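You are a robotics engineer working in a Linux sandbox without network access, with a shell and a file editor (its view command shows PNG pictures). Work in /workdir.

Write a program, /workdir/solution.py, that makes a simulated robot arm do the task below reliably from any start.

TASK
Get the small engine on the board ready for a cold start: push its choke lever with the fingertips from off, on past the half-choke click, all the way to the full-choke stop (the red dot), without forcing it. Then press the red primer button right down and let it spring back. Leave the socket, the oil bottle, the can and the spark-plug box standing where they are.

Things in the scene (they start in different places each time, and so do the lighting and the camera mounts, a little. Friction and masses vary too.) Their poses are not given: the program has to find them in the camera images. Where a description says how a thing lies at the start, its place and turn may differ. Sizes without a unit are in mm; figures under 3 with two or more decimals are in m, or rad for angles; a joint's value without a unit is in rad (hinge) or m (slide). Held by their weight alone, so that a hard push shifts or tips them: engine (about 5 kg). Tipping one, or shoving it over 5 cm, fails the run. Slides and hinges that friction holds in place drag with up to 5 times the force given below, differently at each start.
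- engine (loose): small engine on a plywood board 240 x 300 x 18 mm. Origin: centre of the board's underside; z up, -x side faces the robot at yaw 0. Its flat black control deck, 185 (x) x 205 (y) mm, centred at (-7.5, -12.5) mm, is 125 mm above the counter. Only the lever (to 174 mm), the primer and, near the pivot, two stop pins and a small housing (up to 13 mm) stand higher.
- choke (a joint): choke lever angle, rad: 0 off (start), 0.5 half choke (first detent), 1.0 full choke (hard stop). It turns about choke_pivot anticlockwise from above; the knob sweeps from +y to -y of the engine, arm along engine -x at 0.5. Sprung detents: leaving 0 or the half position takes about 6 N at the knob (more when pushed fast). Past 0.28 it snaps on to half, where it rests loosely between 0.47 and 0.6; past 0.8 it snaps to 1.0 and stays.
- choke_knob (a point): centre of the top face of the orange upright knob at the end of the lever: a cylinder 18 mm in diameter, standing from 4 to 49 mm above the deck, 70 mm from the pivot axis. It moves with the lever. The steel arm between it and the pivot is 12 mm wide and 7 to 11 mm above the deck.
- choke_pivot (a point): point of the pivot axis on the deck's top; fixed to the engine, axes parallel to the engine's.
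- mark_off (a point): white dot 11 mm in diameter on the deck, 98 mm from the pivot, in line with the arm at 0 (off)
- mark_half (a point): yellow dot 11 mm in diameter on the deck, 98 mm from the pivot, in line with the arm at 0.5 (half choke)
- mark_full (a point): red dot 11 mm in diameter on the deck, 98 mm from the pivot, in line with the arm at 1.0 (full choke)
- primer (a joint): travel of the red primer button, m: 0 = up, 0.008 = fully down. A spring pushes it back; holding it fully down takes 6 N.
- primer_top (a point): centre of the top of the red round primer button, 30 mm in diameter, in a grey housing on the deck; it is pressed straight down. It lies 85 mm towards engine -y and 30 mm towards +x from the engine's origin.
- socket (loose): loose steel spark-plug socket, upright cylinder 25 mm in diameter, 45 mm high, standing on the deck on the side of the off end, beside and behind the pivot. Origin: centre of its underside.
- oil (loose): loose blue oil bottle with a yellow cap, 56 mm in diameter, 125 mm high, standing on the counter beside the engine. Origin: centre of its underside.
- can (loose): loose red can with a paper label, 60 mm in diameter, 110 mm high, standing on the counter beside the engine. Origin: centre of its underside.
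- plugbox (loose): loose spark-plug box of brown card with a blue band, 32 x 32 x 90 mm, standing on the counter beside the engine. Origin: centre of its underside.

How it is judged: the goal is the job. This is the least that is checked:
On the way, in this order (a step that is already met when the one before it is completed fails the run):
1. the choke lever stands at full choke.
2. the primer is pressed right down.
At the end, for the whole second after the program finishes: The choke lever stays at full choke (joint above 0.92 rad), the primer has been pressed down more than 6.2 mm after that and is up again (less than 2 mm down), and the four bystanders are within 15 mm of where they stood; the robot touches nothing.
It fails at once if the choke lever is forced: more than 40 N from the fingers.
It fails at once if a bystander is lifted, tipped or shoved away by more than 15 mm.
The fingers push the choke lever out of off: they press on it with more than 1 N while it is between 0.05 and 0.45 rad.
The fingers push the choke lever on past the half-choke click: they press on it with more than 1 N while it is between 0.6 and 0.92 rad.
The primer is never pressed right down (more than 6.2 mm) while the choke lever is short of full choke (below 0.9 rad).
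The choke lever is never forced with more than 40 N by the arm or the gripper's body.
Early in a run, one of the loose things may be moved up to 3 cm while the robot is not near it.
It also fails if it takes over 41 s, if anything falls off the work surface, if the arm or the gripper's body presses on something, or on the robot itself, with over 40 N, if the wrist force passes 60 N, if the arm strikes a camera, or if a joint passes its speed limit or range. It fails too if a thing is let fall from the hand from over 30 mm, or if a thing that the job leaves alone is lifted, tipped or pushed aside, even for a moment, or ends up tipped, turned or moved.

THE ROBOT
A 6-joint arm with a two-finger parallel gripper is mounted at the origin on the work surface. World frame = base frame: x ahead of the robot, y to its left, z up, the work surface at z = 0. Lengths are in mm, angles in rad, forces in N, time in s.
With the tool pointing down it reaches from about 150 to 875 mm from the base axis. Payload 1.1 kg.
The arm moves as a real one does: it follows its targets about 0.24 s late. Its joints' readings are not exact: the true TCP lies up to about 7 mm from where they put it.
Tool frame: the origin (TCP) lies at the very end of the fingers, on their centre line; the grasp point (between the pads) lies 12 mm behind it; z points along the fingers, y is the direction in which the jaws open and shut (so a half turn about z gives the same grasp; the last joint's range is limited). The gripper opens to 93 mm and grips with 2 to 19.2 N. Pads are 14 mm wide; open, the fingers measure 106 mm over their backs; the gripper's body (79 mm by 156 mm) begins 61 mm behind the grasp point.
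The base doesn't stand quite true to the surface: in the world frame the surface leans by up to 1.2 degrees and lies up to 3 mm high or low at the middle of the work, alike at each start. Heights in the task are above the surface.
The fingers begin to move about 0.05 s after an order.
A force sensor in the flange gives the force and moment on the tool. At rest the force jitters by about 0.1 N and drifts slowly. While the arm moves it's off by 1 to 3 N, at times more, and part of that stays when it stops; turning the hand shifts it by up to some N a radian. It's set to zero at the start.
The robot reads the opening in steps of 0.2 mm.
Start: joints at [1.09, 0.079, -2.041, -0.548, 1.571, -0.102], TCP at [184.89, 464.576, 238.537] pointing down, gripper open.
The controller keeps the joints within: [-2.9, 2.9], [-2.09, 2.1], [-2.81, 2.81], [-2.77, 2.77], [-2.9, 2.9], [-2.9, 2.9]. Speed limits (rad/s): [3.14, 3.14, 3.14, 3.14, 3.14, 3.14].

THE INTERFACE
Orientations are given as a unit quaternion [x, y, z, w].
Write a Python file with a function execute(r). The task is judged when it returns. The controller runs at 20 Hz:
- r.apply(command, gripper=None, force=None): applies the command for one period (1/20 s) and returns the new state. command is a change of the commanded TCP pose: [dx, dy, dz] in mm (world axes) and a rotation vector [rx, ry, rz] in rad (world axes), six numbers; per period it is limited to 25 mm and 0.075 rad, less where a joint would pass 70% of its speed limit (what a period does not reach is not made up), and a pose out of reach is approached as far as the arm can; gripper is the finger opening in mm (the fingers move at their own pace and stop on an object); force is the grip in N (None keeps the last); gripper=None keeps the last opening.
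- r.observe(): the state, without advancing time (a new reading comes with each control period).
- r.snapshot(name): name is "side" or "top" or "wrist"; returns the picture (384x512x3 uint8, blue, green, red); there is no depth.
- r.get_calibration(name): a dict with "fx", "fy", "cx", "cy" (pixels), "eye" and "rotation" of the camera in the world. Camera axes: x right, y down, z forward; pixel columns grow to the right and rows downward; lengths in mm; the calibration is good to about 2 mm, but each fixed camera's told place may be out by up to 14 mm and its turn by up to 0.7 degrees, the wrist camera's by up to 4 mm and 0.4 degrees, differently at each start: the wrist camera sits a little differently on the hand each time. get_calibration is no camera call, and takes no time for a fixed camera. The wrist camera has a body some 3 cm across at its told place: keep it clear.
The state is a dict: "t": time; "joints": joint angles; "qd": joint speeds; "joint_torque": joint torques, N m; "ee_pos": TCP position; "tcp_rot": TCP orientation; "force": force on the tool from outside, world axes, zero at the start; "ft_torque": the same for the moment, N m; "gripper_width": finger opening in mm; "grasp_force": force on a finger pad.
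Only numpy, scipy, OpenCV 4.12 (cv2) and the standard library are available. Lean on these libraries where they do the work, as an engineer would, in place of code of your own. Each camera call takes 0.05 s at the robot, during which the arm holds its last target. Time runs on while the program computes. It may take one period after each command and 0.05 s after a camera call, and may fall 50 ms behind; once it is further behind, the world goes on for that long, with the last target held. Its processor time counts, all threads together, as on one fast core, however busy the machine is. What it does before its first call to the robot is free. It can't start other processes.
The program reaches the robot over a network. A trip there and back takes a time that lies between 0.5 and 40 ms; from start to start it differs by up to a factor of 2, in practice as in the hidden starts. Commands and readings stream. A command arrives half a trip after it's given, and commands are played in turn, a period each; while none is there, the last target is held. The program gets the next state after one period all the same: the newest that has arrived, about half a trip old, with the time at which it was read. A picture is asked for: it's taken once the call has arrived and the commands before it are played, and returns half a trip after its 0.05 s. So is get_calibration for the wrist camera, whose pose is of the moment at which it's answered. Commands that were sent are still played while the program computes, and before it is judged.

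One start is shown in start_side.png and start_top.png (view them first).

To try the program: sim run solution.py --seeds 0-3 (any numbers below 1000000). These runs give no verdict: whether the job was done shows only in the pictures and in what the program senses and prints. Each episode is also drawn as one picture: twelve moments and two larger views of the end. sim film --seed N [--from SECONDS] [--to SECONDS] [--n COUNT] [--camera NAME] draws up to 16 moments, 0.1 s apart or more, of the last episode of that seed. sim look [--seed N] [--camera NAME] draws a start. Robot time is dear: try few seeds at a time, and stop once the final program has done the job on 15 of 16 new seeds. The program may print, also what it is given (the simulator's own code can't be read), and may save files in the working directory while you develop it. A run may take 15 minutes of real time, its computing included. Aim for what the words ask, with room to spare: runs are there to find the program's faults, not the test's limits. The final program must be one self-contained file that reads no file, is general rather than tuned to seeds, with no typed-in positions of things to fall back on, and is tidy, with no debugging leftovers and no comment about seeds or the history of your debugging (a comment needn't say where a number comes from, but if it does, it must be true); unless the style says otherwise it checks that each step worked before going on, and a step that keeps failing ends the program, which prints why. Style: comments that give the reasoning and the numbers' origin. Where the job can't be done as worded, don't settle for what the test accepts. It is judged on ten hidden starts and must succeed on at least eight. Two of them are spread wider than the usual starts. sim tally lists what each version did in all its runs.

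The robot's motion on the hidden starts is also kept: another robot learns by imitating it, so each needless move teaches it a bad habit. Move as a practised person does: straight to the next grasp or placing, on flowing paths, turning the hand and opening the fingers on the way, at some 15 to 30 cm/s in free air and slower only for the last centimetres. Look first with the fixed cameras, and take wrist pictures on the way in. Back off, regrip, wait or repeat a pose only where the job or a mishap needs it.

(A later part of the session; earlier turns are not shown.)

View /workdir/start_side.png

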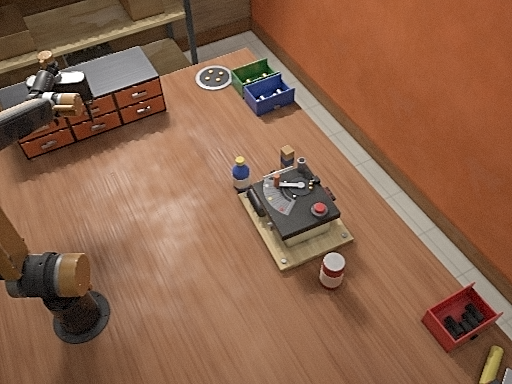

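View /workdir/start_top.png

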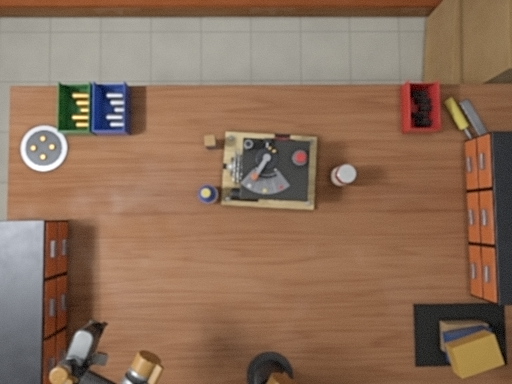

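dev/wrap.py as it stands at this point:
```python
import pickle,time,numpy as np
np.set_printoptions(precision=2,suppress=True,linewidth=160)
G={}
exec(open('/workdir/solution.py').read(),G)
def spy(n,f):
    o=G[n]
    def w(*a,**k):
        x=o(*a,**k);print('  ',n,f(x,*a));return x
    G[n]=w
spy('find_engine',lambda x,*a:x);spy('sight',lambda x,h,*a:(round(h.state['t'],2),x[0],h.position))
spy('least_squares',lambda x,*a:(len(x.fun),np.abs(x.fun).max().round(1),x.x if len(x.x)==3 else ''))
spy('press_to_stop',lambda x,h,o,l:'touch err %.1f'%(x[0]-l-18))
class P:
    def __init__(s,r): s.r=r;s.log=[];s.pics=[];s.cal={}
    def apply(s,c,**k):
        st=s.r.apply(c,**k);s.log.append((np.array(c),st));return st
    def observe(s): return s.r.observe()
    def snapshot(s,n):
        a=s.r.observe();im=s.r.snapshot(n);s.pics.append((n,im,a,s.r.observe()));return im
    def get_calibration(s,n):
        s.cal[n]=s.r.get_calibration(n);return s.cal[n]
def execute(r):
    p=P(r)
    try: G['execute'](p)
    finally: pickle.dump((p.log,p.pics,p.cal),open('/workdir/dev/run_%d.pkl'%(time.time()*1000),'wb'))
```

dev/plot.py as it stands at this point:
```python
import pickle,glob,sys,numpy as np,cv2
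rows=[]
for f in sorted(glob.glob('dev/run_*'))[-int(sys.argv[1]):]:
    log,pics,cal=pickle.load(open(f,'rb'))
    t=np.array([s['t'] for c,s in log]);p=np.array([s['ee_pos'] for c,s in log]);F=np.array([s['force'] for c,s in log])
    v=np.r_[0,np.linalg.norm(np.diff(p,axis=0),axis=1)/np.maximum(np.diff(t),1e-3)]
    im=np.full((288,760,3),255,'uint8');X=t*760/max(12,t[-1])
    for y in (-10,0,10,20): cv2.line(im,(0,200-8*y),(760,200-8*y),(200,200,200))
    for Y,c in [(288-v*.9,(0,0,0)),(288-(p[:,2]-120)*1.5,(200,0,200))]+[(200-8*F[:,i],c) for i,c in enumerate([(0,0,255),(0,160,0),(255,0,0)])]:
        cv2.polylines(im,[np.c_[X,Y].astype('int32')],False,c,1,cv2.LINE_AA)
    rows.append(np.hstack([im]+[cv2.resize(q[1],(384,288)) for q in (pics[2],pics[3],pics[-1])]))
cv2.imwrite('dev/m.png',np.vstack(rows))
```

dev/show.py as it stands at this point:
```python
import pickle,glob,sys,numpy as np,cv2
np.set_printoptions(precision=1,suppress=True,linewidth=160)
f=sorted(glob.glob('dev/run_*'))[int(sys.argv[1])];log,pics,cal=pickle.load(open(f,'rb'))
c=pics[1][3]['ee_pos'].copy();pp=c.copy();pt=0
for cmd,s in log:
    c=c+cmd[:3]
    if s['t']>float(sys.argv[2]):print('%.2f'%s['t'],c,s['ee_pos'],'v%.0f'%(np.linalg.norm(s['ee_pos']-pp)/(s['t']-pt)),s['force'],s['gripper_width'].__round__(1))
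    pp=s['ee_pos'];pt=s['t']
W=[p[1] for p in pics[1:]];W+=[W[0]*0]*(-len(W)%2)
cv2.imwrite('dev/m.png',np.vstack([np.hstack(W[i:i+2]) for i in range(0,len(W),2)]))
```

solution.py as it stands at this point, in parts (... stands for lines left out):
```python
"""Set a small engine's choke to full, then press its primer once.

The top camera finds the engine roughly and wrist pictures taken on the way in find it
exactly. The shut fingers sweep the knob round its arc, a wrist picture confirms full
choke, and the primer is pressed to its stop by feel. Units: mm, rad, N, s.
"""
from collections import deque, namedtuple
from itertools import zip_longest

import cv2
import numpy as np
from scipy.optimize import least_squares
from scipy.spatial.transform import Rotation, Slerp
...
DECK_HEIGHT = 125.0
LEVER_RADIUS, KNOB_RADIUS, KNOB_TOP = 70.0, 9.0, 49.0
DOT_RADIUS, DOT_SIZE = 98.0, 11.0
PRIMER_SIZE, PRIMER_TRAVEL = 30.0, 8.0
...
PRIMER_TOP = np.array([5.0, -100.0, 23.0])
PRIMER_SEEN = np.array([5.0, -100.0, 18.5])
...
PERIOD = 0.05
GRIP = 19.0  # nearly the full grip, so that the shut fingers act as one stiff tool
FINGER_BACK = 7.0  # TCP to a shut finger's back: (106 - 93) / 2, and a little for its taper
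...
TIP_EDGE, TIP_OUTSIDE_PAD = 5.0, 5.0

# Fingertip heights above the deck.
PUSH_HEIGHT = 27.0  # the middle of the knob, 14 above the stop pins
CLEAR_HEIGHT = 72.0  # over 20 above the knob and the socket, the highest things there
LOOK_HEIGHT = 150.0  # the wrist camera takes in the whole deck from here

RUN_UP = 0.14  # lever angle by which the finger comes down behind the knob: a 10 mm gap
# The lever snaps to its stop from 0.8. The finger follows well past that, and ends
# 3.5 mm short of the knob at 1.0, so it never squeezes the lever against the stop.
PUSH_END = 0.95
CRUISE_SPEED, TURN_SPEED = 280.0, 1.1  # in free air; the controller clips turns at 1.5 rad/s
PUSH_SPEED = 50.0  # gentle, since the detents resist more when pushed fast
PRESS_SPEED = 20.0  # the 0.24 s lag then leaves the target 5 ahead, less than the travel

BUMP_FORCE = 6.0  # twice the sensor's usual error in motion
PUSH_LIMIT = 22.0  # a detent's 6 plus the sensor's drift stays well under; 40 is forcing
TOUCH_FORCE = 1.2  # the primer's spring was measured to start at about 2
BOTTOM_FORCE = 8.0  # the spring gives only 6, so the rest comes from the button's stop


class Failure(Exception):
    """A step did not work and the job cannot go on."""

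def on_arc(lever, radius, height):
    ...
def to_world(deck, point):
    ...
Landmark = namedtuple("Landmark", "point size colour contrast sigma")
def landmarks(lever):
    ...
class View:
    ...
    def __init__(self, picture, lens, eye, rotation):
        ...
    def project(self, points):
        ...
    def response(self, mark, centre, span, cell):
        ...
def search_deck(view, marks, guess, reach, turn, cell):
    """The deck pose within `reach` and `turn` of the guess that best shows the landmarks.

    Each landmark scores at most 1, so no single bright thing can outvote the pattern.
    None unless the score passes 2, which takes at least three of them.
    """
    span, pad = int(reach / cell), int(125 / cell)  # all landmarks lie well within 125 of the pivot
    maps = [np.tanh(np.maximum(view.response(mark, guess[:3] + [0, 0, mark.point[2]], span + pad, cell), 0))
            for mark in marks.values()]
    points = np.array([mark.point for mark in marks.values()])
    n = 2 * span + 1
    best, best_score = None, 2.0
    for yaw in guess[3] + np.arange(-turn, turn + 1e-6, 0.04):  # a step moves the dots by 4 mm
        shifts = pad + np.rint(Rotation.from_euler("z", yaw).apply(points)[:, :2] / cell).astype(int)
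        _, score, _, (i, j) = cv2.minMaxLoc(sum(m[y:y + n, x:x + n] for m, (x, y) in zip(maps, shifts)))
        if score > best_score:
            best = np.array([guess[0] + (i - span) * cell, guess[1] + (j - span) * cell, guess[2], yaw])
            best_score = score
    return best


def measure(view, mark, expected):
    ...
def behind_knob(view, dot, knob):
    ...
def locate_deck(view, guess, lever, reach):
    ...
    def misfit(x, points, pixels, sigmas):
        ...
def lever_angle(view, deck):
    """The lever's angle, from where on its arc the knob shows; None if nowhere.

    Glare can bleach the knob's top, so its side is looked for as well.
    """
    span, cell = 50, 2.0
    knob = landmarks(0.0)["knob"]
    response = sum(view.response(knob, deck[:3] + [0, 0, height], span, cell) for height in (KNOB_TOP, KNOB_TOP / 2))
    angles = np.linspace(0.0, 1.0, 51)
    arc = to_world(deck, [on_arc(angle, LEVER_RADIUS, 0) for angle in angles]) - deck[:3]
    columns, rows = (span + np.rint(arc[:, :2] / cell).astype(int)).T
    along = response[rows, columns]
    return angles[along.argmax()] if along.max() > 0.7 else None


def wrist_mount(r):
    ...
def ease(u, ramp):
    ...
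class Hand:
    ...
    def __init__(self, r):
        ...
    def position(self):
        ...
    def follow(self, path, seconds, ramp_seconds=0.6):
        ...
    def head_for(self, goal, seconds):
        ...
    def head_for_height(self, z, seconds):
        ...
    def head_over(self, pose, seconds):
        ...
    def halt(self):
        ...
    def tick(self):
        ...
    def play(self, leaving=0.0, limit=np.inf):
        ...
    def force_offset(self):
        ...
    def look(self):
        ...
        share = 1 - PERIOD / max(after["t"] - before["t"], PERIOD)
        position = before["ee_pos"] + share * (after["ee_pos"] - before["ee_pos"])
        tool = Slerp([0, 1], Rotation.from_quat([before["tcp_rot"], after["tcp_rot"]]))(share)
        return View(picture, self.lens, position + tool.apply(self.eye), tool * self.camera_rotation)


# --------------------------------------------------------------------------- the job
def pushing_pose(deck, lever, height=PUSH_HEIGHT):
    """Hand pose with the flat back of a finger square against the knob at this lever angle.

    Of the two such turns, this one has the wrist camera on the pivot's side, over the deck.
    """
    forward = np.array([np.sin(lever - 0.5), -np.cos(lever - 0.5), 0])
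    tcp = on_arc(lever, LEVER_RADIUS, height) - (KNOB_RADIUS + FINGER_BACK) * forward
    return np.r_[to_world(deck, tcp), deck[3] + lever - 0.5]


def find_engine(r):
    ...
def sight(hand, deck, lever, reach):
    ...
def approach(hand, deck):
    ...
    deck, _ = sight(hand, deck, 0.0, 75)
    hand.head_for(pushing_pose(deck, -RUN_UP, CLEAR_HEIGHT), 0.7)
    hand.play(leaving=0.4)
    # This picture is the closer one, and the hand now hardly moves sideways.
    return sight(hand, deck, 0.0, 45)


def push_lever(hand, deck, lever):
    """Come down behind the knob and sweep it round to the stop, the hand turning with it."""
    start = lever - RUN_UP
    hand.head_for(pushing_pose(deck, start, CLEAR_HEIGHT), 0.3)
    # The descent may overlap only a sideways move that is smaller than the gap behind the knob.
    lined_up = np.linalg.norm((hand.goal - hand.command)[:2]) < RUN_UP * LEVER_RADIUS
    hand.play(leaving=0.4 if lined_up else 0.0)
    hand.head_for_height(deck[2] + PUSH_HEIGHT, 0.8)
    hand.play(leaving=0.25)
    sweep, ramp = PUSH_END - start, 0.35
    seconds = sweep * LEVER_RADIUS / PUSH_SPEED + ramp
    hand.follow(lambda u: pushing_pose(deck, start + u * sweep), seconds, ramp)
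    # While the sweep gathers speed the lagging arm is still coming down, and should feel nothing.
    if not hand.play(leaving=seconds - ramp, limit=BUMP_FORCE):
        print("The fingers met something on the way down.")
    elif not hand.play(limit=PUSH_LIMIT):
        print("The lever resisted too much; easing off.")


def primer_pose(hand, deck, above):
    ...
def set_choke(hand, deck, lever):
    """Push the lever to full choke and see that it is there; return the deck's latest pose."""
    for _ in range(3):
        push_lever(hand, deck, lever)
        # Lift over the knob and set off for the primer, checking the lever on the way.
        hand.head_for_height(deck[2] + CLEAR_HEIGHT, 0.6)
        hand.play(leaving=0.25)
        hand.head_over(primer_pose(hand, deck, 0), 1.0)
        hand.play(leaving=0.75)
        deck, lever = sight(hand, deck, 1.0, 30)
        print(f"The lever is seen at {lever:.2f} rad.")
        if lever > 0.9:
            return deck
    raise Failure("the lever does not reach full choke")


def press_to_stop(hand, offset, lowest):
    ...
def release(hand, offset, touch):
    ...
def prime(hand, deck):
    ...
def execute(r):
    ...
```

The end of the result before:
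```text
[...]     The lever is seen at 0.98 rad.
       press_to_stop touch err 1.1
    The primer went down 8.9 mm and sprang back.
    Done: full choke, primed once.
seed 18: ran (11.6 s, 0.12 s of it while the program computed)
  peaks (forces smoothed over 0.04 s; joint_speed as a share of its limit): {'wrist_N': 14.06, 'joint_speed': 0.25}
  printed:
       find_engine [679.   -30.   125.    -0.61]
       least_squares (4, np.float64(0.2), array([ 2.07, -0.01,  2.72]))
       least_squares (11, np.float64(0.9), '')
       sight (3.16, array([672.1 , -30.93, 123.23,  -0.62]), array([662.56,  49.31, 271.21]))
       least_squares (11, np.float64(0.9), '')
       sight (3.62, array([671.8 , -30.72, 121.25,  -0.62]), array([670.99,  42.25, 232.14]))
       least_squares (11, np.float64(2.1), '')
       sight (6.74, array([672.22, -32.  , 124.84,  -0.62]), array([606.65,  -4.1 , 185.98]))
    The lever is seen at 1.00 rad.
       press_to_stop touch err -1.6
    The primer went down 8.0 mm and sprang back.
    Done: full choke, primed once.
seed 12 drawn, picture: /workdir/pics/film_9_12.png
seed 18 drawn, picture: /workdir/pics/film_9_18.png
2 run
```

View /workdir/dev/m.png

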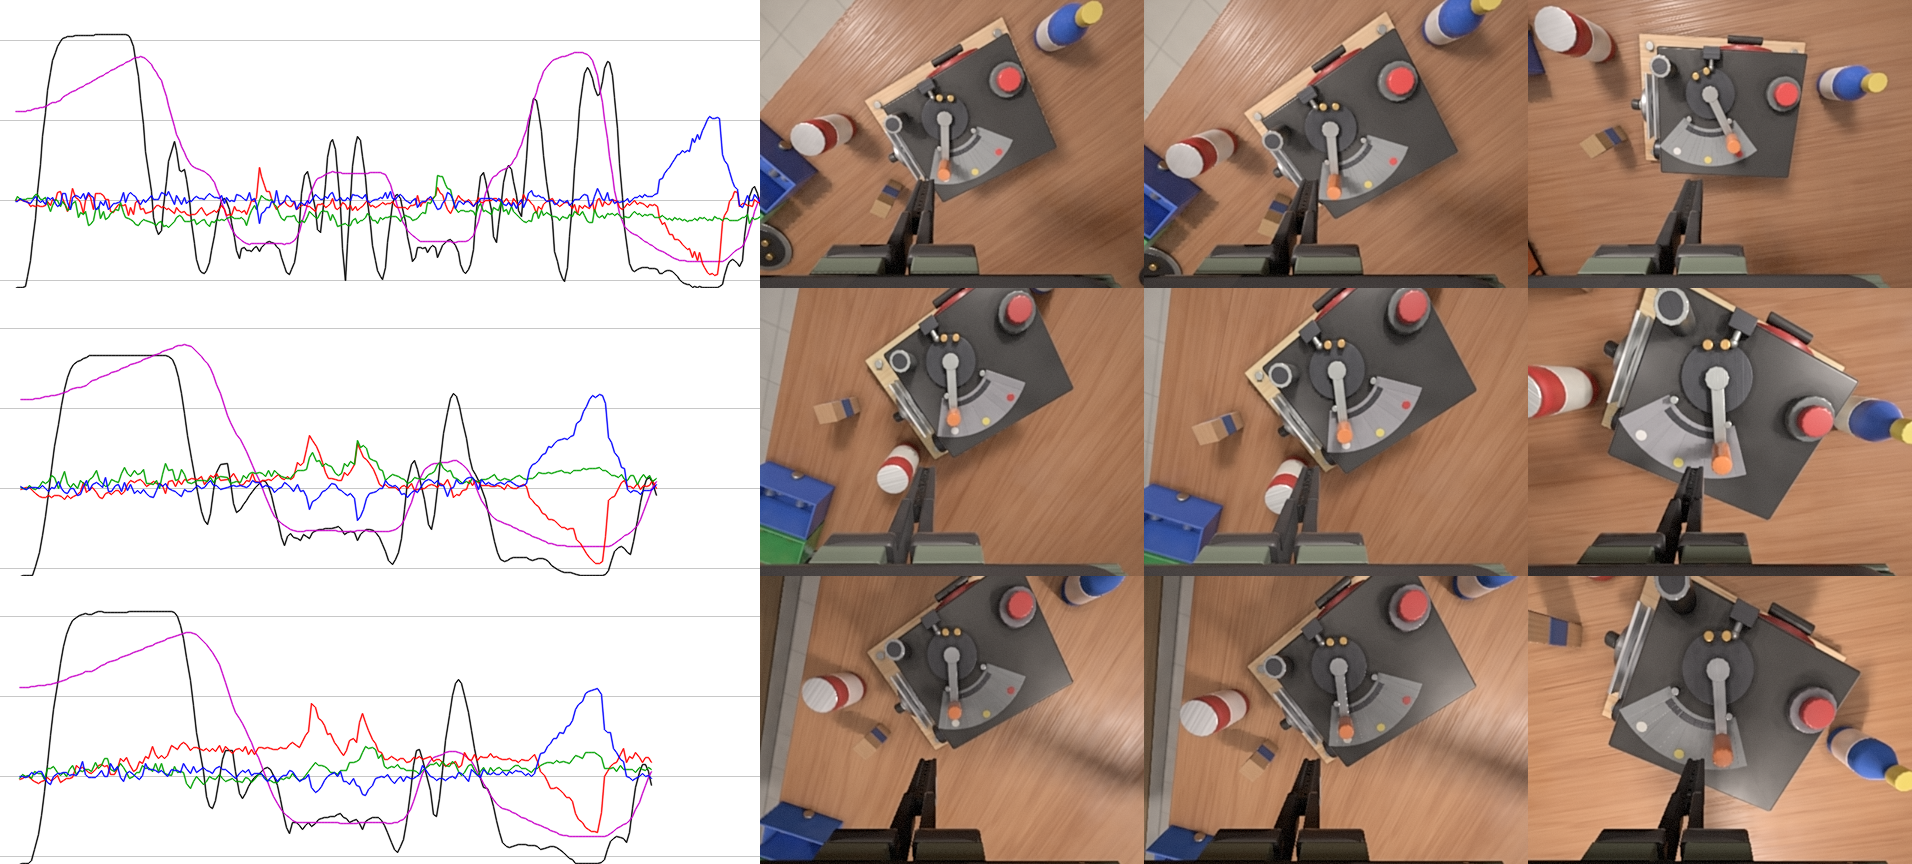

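```bash
cd /workdir; python3 - <<'E'
s=open('solution.py').read()
s=s.replace("""    None unless the score passes 2, which takes at least three of them.""","""    None unless the sum passes 1.8: in top pictures the deck gave over 2.6, clutter about 1.7 at most.""").replace("best, best_score = None, 2.0","best, best_score = None, 1.8")
open('solution.py','w').write(s)
E
sim run solution.py --seeds 1000-1007
```

```text
seed 1000: ran (11.06 s, 0.08 s of it while the program computed)
  peaks (forces smoothed over 0.04 s; joint_speed as a share of its limit): {'wrist_N': 14.04, 'joint_speed': 0.26}
  printed:
    The lever is seen at 0.98 rad.
    The primer went down 8.7 mm and sprang back.
    Done: full choke, primed once.
seed 1001: ran (11.73 s, 0.08 s of it while the program computed)
  peaks (forces smoothed over 0.04 s; joint_speed as a share of its limit): {'wrist_N': 12.19, 'joint_speed': 0.26}
  printed:
    The lever is seen at 0.92 rad.
    The primer went down 8.3 mm and sprang back.
    Done: full choke, primed once.
seed 1002: ran (12.08 s, 0.08 s of it while the program computed)
  peaks (forces smoothed over 0.04 s; joint_speed as a share of its limit): {'wrist_N': 13.36, 'joint_speed': 0.26}
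  printed:
    The lever is seen at 0.92 rad.
    The primer went down 8.2 mm and sprang back.
    Done: full choke, primed once.
seed 1003: ran (11.14 s, 0.08 s of it while the program computed)
  peaks (forces smoothed over 0.04 s; joint_speed as a share of its limit): {'wrist_N': 13.88, 'joint_speed': 0.26}
  printed:
    The lever is seen at 1.00 rad.
    The primer went down 8.3 mm and sprang back.
    Done: full choke, primed once.
seed 1004: ran (11.72 s, 0.07 s of it while the program computed)
  peaks (forces smoothed over 0.04 s; joint_speed as a share of its limit): {'wrist_N': 13.48, 'joint_speed': 0.27}
  printed:
    The lever is seen at 0.98 rad.
    The primer went down 9.0 mm and sprang back.
    Done: full choke, primed once.
seed 1005: ran (10.92 s, 0.07 s of it while the program computed)
  peaks (forces smoothed over 0.04 s; joint_speed as a share of its limit): {'wrist_N': 14.85, 'joint_speed': 0.26}
  printed:
    The lever is seen at 1.00 rad.
    The primer went down 8.4 mm and sprang back.
    Done: full choke, primed once.
seed 1006: ran (11.52 s, 0.08 s of it while the program computed)
  peaks (forces smoothed over 0.04 s; joint_speed as a share of its limit): {'wrist_N': 13.39, 'joint_speed': 0.25}
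  printed:
    The lever is seen at 1.00 rad.
    The primer went down 8.8 mm and sprang back.
    Done: full choke, primed once.
seed 1007: ran (11.47 s, 0.08 s of it while the program computed)
  peaks (forces smoothed over 0.04 s; joint_speed as a share of its limit): {'wrist_N': 14.02, 'joint_speed': 0.25}
  printed:
    The lever is seen at 1.00 rad.
    The primer went down 8.6 mm and sprang back.
    Done: full choke, primed once.
seed 1000 drawn, picture: /workdir/pics/film_17_1000.png
seed 1001 drawn, picture: /workdir/pics/film_17_1001.png
seed 1002 drawn, picture: /workdir/pics/film_17_1002.png
seed 1003 drawn, picture: /workdir/pics/film_17_1003.png
seed 1004 drawn, picture: /workdir/pics/film_17_1004.png
seed 1005 drawn, picture: /workdir/pics/film_17_1005.png
seed 1006 drawn, picture: /workdir/pics/film_17_1006.png
seed 1007 drawn, picture: /workdir/pics/film_17_1007.png
8 run
```

```bash
cd /workdir; sim run dev/wrap.py --seeds 1001,1002; python3 dev/plot.py 2; python3 - <<'E'
import pickle,glob,cv2,numpy as np
fs=sorted(glob.glob('dev/run_*'))
T=[cv2.resize(pickle.load(open(f,'rb'))[1][-1][1][90:300,150:360],None,fx=3,fy=3,interpolation=cv2.INTER_CUBIC) for f in (fs[-2],fs[-1],fs[-4])]
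a=cv2.imread('dev/m.png');b=np.hstack(T);cv2.imwrite('dev/m.png',np.vstack([a[:,:b.shape[1]],b]))
E
```

View /workdir/dev/m.png

View /workdir/pics/film_17_1001.png

```text
seed 1001: ran (11.77 s, 0.12 s of it while the program computed)
  peaks (forces smoothed over 0.04 s; joint_speed as a share of its limit): {'wrist_N': 12.8, 'joint_speed': 0.26}
  printed:
       find_engine [ 559.   -138.    125.      0.15]
       least_squares (4, np.float64(0.3), array([ 1.96, -1.68, -0.81]))
       least_squares (11, np.float64(1.1), '')
       sight (3.17, array([ 556.48, -121.59,  125.03,    0.18]), array([498.48, -79.71, 270.71]))
       least_squares (11, np.float64(1.2), '')
       sight (3.63, array([ 556.63, -121.44,  124.81,    0.18]), array([504.33, -87.46, 233.7 ]))
       least_squares (11, np.float64(2.1), '')
       sight (6.75, array([ 556.09, -121.17,  126.77,    0.2 ]), array([ 493.16, -150.54,  188.55]))
    The lever is seen at 0.92 rad.
       press_to_stop touch err -3.0
    The primer went down 8.2 mm and sprang back.
    Done: full choke, primed once.
seed 1002: ran (12.12 s, 0.12 s of it while the program computed)
  peaks (forces smoothed over 0.04 s; joint_speed as a share of its limit): {'wrist_N': 13.92, 'joint_speed': 0.26}
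  printed:
       find_engine [ 595.   -165.    125.     -0.53]
       least_squares (4, np.float64(0.0), array([-0.39,  0.64,  3.04]))
       least_squares (11, np.float64(1.2), '')
       sight (3.32, array([ 583.9 , -140.69,  123.55,   -0.51]), array([574.63, -84.03, 271.12]))
       least_squares (11, np.float64(1.2), '')
       sight (3.78, array([ 583.61, -139.57,  122.59,   -0.5 ]), array([579.76, -88.8 , 233.23]))
       least_squares (11, np.float64(2.5), '')
       sight (7.25, array([ 583.87, -139.78,  125.51,   -0.48]), array([ 515.76, -121.16,  186.51]))
    The lever is seen at 0.92 rad.
       press_to_stop touch err -1.0
    The primer went down 8.2 mm and sprang back.
    Done: full choke, primed once.
seed 1001 drawn, picture: /workdir/pics/film_19_1001.png
seed 1002 drawn, picture: /workdir/pics/film_19_1002.png
2 run
```

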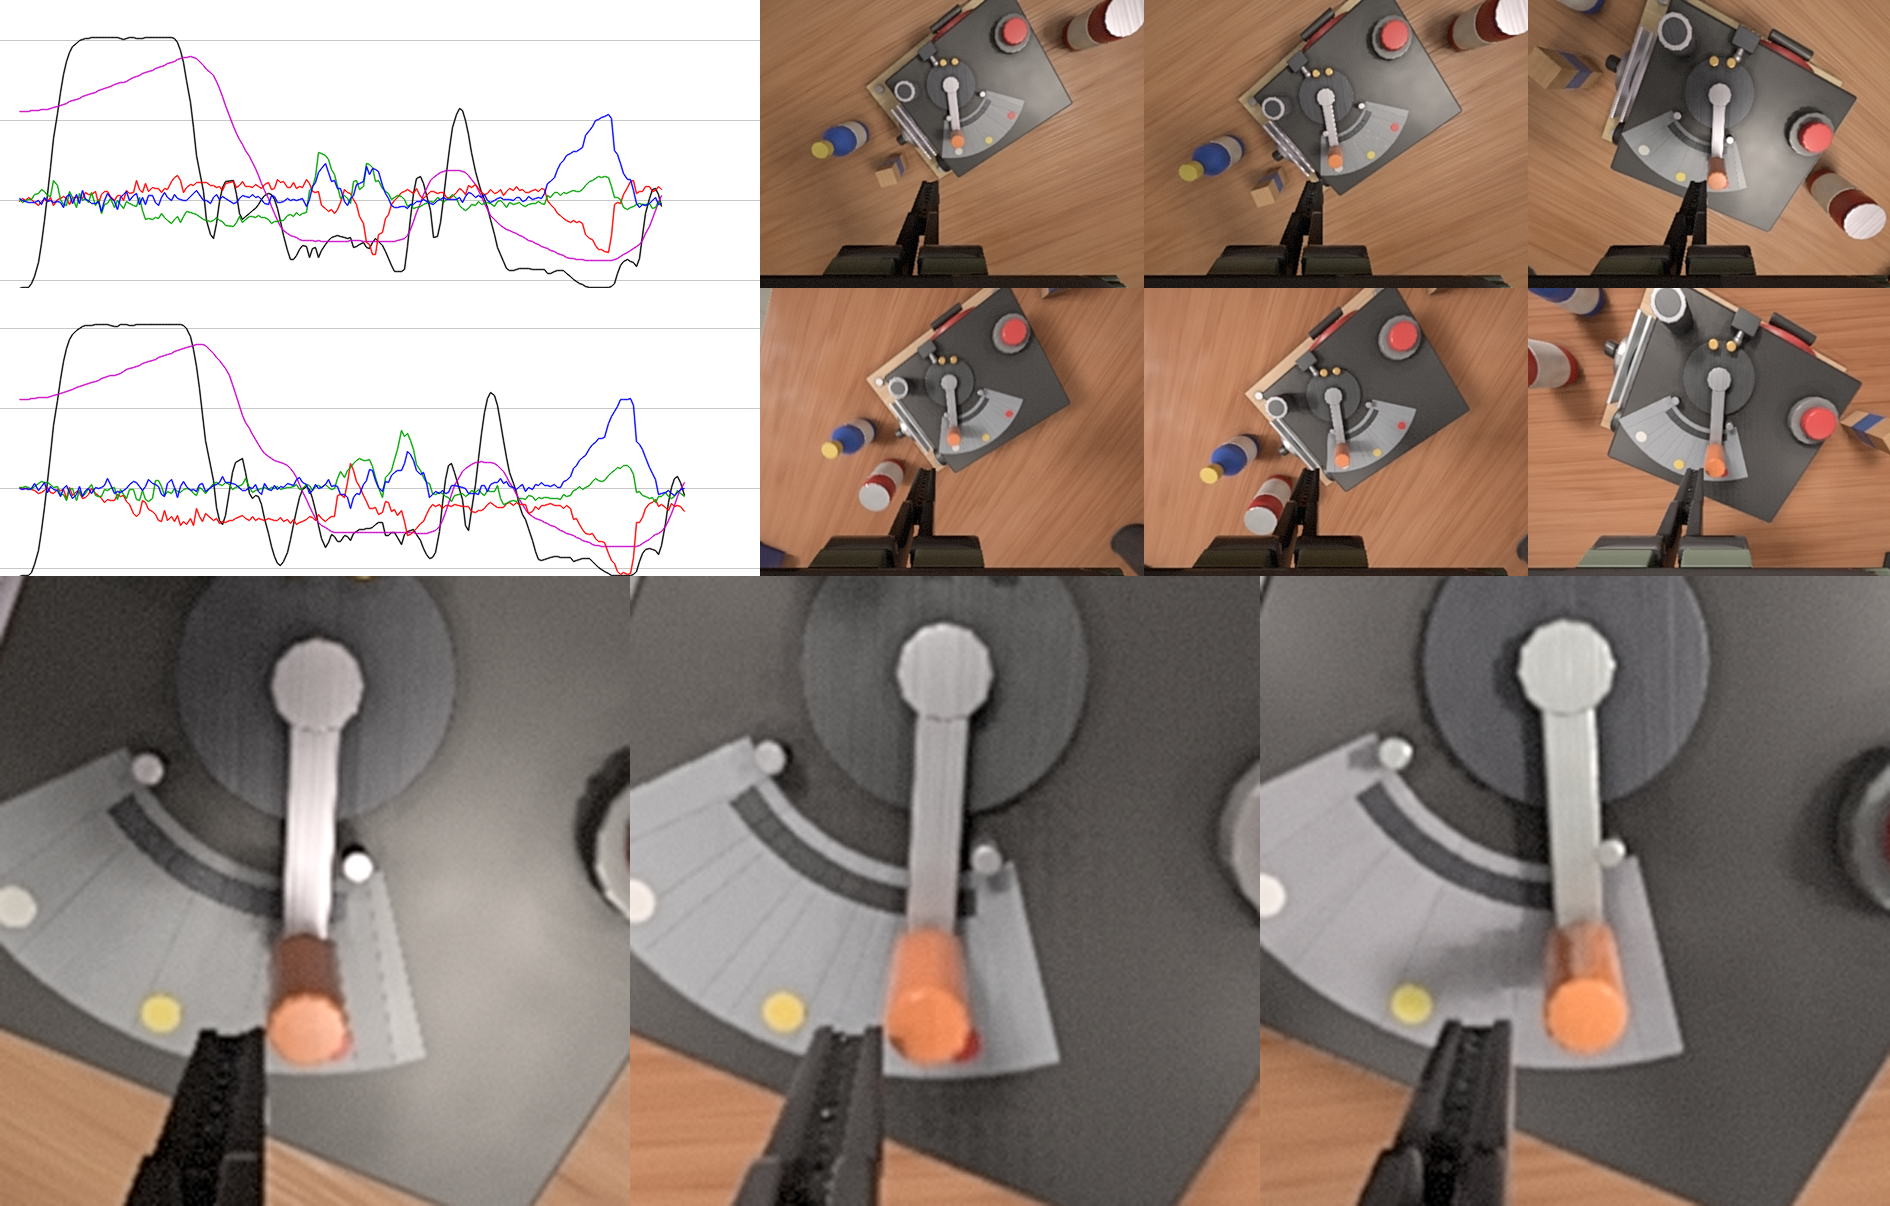

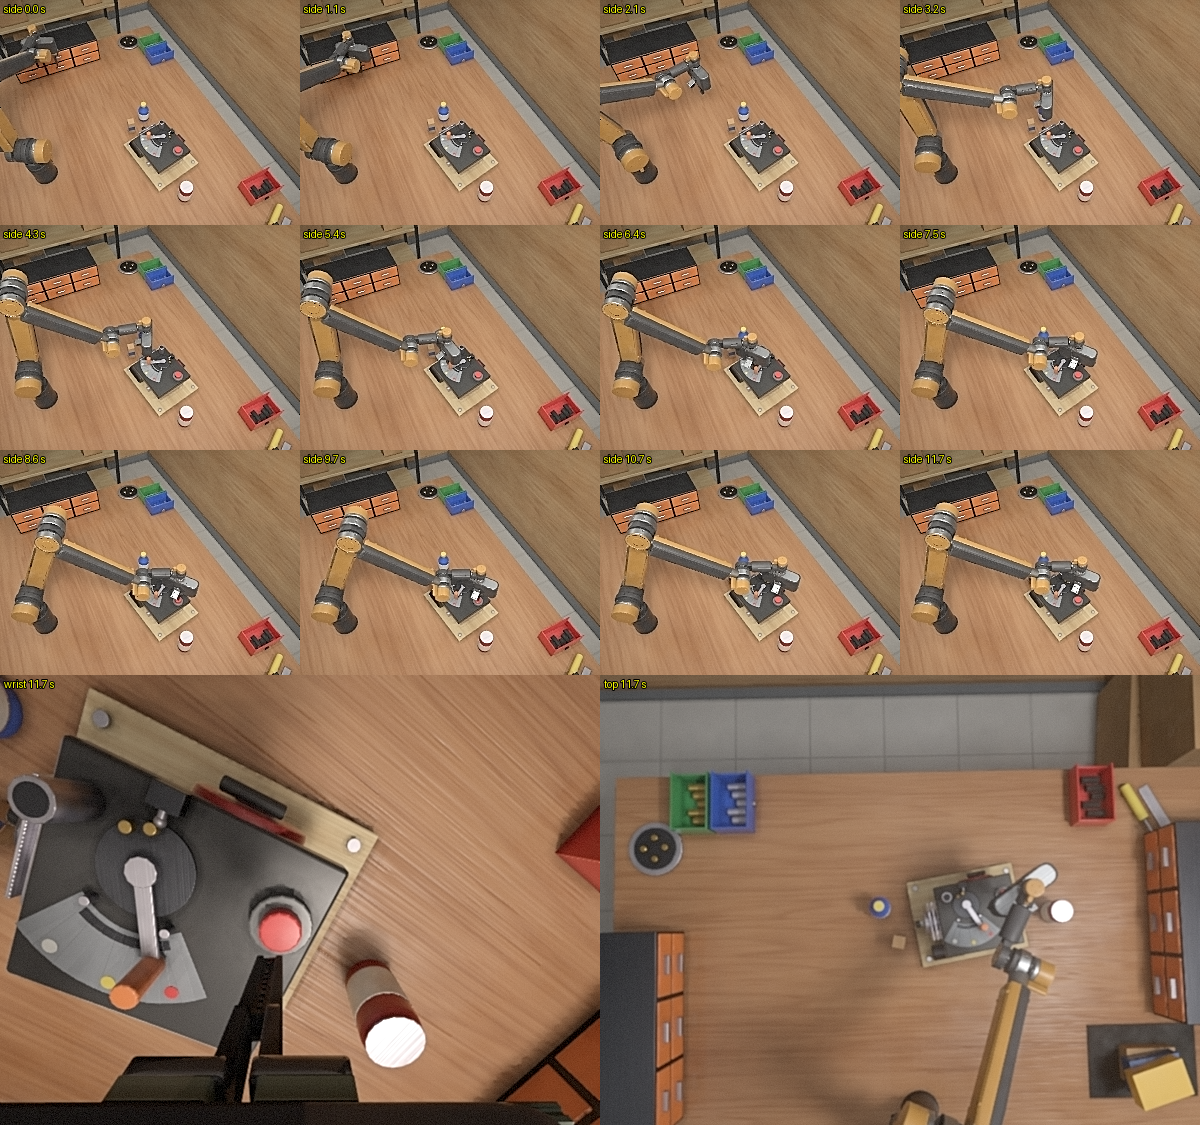

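```bash
cd /workdir; python3 - <<'E'
s=open('solution.py').read()
def rep(a,b):
    global s
    assert s.count(a)==1,a
    s=s.replace(a,b)
rep('''# The lever snaps to its stop from 0.8. The finger follows well past that, and ends
# 3.5 mm short of the knob at 1.0, so it never squeezes the lever against the stop.
PUSH_END = 0.95
''','''# A stiff hinge can hold the lever short of its stop in spite of the detent's spring. So
# the finger sweeps to just short of 1.0, then feels for the stop over at most 12 mm more.
SWEEP_END, FEEL_END = 0.98, 1.15
FULL_CHOKE = 0.96  # 1.0 less the 3 mm at the knob that a wrist picture may be out
''')
rep('''PRESS_SPEED =''','''FEEL_SPEED = 10.0  # the 0.24 s lag then leaves the target only 2.4 ahead at the lever's stop
PRESS_SPEED =''')
rep('''TOUCH_FORCE =''','''STOP_FORCE = 5.0  # the rise that tells the lever's stop; past the detent it moves with less
TOUCH_FORCE =''')
rep("sweep, ramp = PUSH_END - start","sweep, ramp = SWEEP_END - start")
rep('''    elif not hand.play(limit=PUSH_LIMIT):
        print("The lever resisted too much; easing off.")
''','''    elif not hand.play(leaving=0.1, limit=PUSH_LIMIT):
        print("The lever resisted too much; easing off.")
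    elif not feel_for_stop(hand, deck):
        print("The fingers did not feel the lever's stop.")
''')
rep('''def push_lever(''','''def feel_for_stop(hand, deck):
    """Creep on along the arc until the lever's stop pushes back; return whether it did."""
    rest = FEEL_END - SWEEP_END
    hand.follow(lambda u: pushing_pose(deck, SWEEP_END + u * rest), rest * LEVER_RADIUS / FEEL_SPEED, PERIOD)
    forward = Rotation.from_euler("z", deck[3]).apply(push_direction(1.0))
    # The turn of the hand has shifted the sensor's zero, so only a rise from the lowest reading counts.
    lowest, felt = np.inf, False
    while hand.steps and not felt:
        hand.tick()
        resistance = -hand.state["force"] @ forward
        lowest = min(lowest, resistance)
        felt = resistance > lowest + STOP_FORCE
    hand.halt()
    return felt


def push_lever(''')
rep('''def pushing_pose(''','''def push_direction(lever):
    """Deck-frame direction in which the knob moves towards full choke."""
    return np.array([np.sin(lever - 0.5), -np.cos(lever - 0.5), 0])


def pushing_pose(''')
rep('''    forward = np.array([np.sin(lever - 0.5), -np.cos(lever - 0.5), 0])
    tcp = on_arc(lever, LEVER_RADIUS, height) - (KNOB_RADIUS + FINGER_BACK) * forward''','''    tcp = on_arc(lever, LEVER_RADIUS, height) - (KNOB_RADIUS + FINGER_BACK) * push_direction(lever)''')
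rep("if lever > 0.9:","if lever >= FULL_CHOKE:")
rep("span, cell = 50, 2.0","span, cell = 90, 1.0")
rep("np.linspace(0.0, 1.0, 51)","np.linspace(-0.1, 1.1, 121)")
rep("The shut fingers sweep the knob round its arc, a wrist picture confirms full\nchoke, and the primer is pressed to its stop by feel.","The shut fingers sweep the knob round its arc until they feel the stop, a wrist\npicture confirms full choke, and the primer is pressed right down by feel.\n")
s=s.replace("\n Units: mm","\nUnits: mm")
open('solution.py','w').write(s)
E
cat >> dev/wrap.py <<'E'
def fs(x,h,d):
    q=G['Rotation'].from_euler('z',-d[3]).apply(h.position-d[:3]);return x,round(h.state['t'],2),'hand at lever %.3f'%(np.arctan2(-q[1],-q[0])+.5+np.arctan2(16,70))
spy('feel_for_stop',fs)
E
sim run dev/wrap.py --seeds 1001,1002,1003; python3 dev/plot.py 3; python3 dev/show.py -3 5.9 2>/dev/null| head -36;python3 dev/plot.py 3; python3 - <<'E'
import pickle,glob,cv2,numpy as np
fs=sorted(glob.glob('dev/run_*'))
T=[cv2.resize(pickle.load(open(f,'rb'))[1][-1][1][90:300,150:360],None,fx=3,fy=3,interpolation=cv2.INTER_CUBIC) for f in fs[-3:]]
a=cv2.imread('dev/m.png');b=np.hstack(T);cv2.imwrite('dev/m.png',np.vstack([a[:,:b.shape[1]],b]))
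E
```

View /workdir/dev/m.png

```text
seed 1001: ran (12.62 s, 0.12 s of it while the program computed)
  peaks (forces smoothed over 0.04 s; joint_speed as a share of its limit): {'wrist_N': 13.25, 'joint_speed': 0.27}
  printed:
       find_engine [ 559.   -138.    125.      0.15]
       least_squares (4, np.float64(0.3), array([ 1.96, -1.68, -0.81]))
       least_squares (11, np.float64(1.1), '')
       sight (3.17, array([ 556.48, -121.59,  125.03,    0.18]), array([498.48, -79.71, 270.71]))
       least_squares (11, np.float64(1.2), '')
       sight (3.63, array([ 556.63, -121.44,  124.81,    0.18]), array([504.33, -87.46, 233.7 ]))
       feel_for_stop (np.True_, 6.73, 'hand at lever 1.036')
       least_squares (11, np.float64(1.7), '')
       sight (7.4, array([ 557.4 , -122.69,  126.41,    0.19]), array([ 496.25, -156.42,  188.62]))
    The lever is seen at 1.02 rad.
       press_to_stop touch err -2.0
    The primer went down 8.9 mm and sprang back.
    Done: full choke, primed once.
seed 1002: ran (13.12 s, 0.12 s of it while the program computed)
  peaks (forces smoothed over 0.04 s; joint_speed as a share of its limit): {'wrist_N': 14.3, 'joint_speed': 0.26}
  printed:
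       find_engine [ 595.   -165.    125.     -0.53]
       least_squares (4, np.float64(0.0), array([-0.39,  0.64,  3.04]))
       least_squares (11, np.float64(1.2), '')
       sight (3.32, array([ 583.9 , -140.69,  123.55,   -0.51]), array([574.63, -84.03, 271.12]))
       least_squares (11, np.float64(1.2), '')
       sight (3.78, array([ 583.61, -139.57,  122.59,   -0.5 ]), array([579.76, -88.8 , 233.23]))
       feel_for_stop (np.True_, 7.48, 'hand at lever 1.046')
       least_squares (11, np.float64(1.6), '')
       sight (8.15, array([ 584.02, -142.01,  124.91,   -0.5 ]), array([ 514.49, -128.45,  187.33]))
    The lever is seen at 1.01 rad.
       press_to_stop touch err 0.1
    The primer went down 8.6 mm and sprang back.
    Done: full choke, primed once.
seed 1003: ran (12.02 s, 0.12 s of it while the program computed)
  peaks (forces smoothed over 0.04 s; joint_speed as a share of its limit): {'wrist_N': 13.76, 'joint_speed': 0.26}
  printed:
       find_engine [544.    18.   125.     0.23]
       least_squares (4, np.float64(0.8), array([ 2.31,  0.26, -1.05]))
       least_squares (11, np.float64(1.0), '')
       sight (2.67, array([535.43,  19.49, 124.83,   0.26]), array([478.59,  70.78, 270.56]))
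       least_squares (11, np.float64(1.0), '')
       sight (3.14, array([535.68,  18.94, 125.36,   0.26]), array([484.33,  61.61, 233.54]))
       feel_for_stop (np.True_, 6.24, 'hand at lever 1.030')
       least_squares (11, np.float64(1.6), '')
       sight (6.91, array([535.67,  18.34, 125.64,   0.27]), array([478.2 , -20.26, 189.02]))
    The lever is seen at 1.02 rad.
       press_to_stop touch err 0.1
    The primer went down 9.1 mm and sprang back.
    Done: full choke, primed once.
seed 1001 drawn, picture: /workdir/pics/film_22_1001.png
seed 1002 drawn, picture: /workdir/pics/film_22_1002.png
seed 1003 drawn, picture: /workdir/pics/film_22_1003.png
3 run
5.94 [475.4 -20.1 152.4] [473.8 -17.  152.7] v16 [-0.4  0.5  0.1] 0.5
5.99 [475.7 -20.5 152.4] [474.2 -17.5 152.8] v14 [ 0.1  0.7 -0.2] 0.5
6.04 [476.  -20.9 152.4] [474.6 -18.  152.9] v13 [0.3 0.2 0.3] 0.5
6.09 [476.3 -21.4 152.4] [475.  -18.5 152.9] v12 [0.2 0.  0.4] 0.5
6.14 [476.6 -21.8 152.4] [475.2 -18.9 152.9] v10 [-0.5  0.9  0.5] 0.5
6.19 [476.9 -22.3 152.4] [475.4 -19.3 152.8] v8 [-2.1  2.1  1.4] 0.5
6.24 [477.2 -22.7 152.4] [475.5 -19.5 152.7] v5 [-4.8  3.   3.2] 0.5
6.29 [475.5 -19.5 152.9] [475.6 -19.7 152.7] v4 [-7.2  3.5  5.3] 0.5
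6.34 [475.5 -19.5 154. ] [475.6 -19.8 152.6] v3 [-9.2  4.5  6.9] 0.5
6.39 [475.5 -19.5 156.8] [475.6 -19.8 152.6] v1 [-9.2  4.4  7.6] 0.5
6.44 [475.5 -19.5 161.5] [475.5 -19.8 152.6] v1 [-8.5  3.9  7.6] 0.5
6.49 [475.5 -19.5 167.8] [475.4 -19.8 152.8] v5 [-3.9  3.4  2.8] 0.5
6.54 [475.5 -19.5 175. ] [475.  -19.7 153.4] v15 [-0.6  1.4 -2.1] 0.5
6.59 [475.5 -19.5 182.3] [474.9 -19.9 155.5] v42 [-0.6  0.9 -1.3] 0.5
6.64 [475.6 -19.5 188.6] [475.1 -19.9 159.4] v78 [-0.2  1.2 -1.4] 0.5
6.69 [476.1 -19.8 193.3] [475.5 -19.9 164.7] v107 [-0.7  0.  -1.3] 0.5
6.74 [477.4 -20.7 196.1] [475.9 -19.9 170.8] v121 [-0.4  0.3 -1.4] 0.5
6.79 [479.9 -22.2 197.2] [476.4 -20.  177. ] v124 [ 0.2 -0.4  0.1] 0.5
6.84 [483.8 -24.6 197.4] [477.  -20.1 182.8] v117 [-0.2  0.4  0.8] 0.5
6.96 [489.  -27.9 197.4] [479.6 -20.8 192.2] v84 [-0.4  0.3  0.4] 0.5
7.01 [495.7 -32.1 197.4] [481.1 -21.6 194.3] v52 [ 0.   0.6 -0.2] 0.5
7.06 [503.4 -37.  197.4] [482.6 -22.7 196. ] v51 [-1.4  1.  -0. ] 0.5
7.11 [512.1 -42.4 197.4] [485.3 -24.4 197.4] v70 [-1.   0.5 -0.2] 0.5
7.16 [521.2 -48.2 197.4] [489.3 -26.8 198.3] v95 [-0.9  0.3 -0.1] 0.5
7.21 [530.2 -53.9 197.3] [494.5 -30.1 198.6] v123 [-0.1  0.3 -0. ] 0.5
7.26 [538.9 -59.3 196.8] [500.8 -34.  198.8] v148 [-0.2  0.4 -0.6] 0.5
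7.31 [546.6 -64.2 195.7] [507.9 -38.5 198.9] v169 [-0.1  0.4 -1.1] 0.5
7.36 [553.3 -68.4 193.6] [515.7 -43.4 198.9] v184 [-0.9  0.  -0.3] 0.5
7.41 [558.5 -71.7 190.5] [523.8 -48.5 198.7] v190 [-0.2  0.5  0.5] 0.5
7.46 [562.4 -74.1 186.4] [531.7 -53.5 198.2] v188 [-0.2 -0.7  1.5] 0.5
7.51 [564.9 -75.6 181.6] [539.2 -58.3 197.1] v178 [-1.1 -0.   1.5] 0.5
7.56 [566.2 -76.5 176.5] [545.8 -62.5 195.2] v163 [-0.6 -0.3  1.1] 0.5
7.61 [566.7 -76.8 171.4] [551.3 -66.2 192.5] v143 [ 0.5 -1.1  0. ] 0.5
7.66 [566.8 -76.8 166.6] [556.  -69.2 189.1] v129 [-0.4  0.4  0.5] 0.5
7.71 [566.8 -76.8 162.5] [559.5 -71.5 185.1] v116 [0.2 0.6 0.9] 0.5
7.76 [566.8 -76.8 159.4] [562.  -73.2 180.7] v107 [1.  0.4 1. ] 0.5
```

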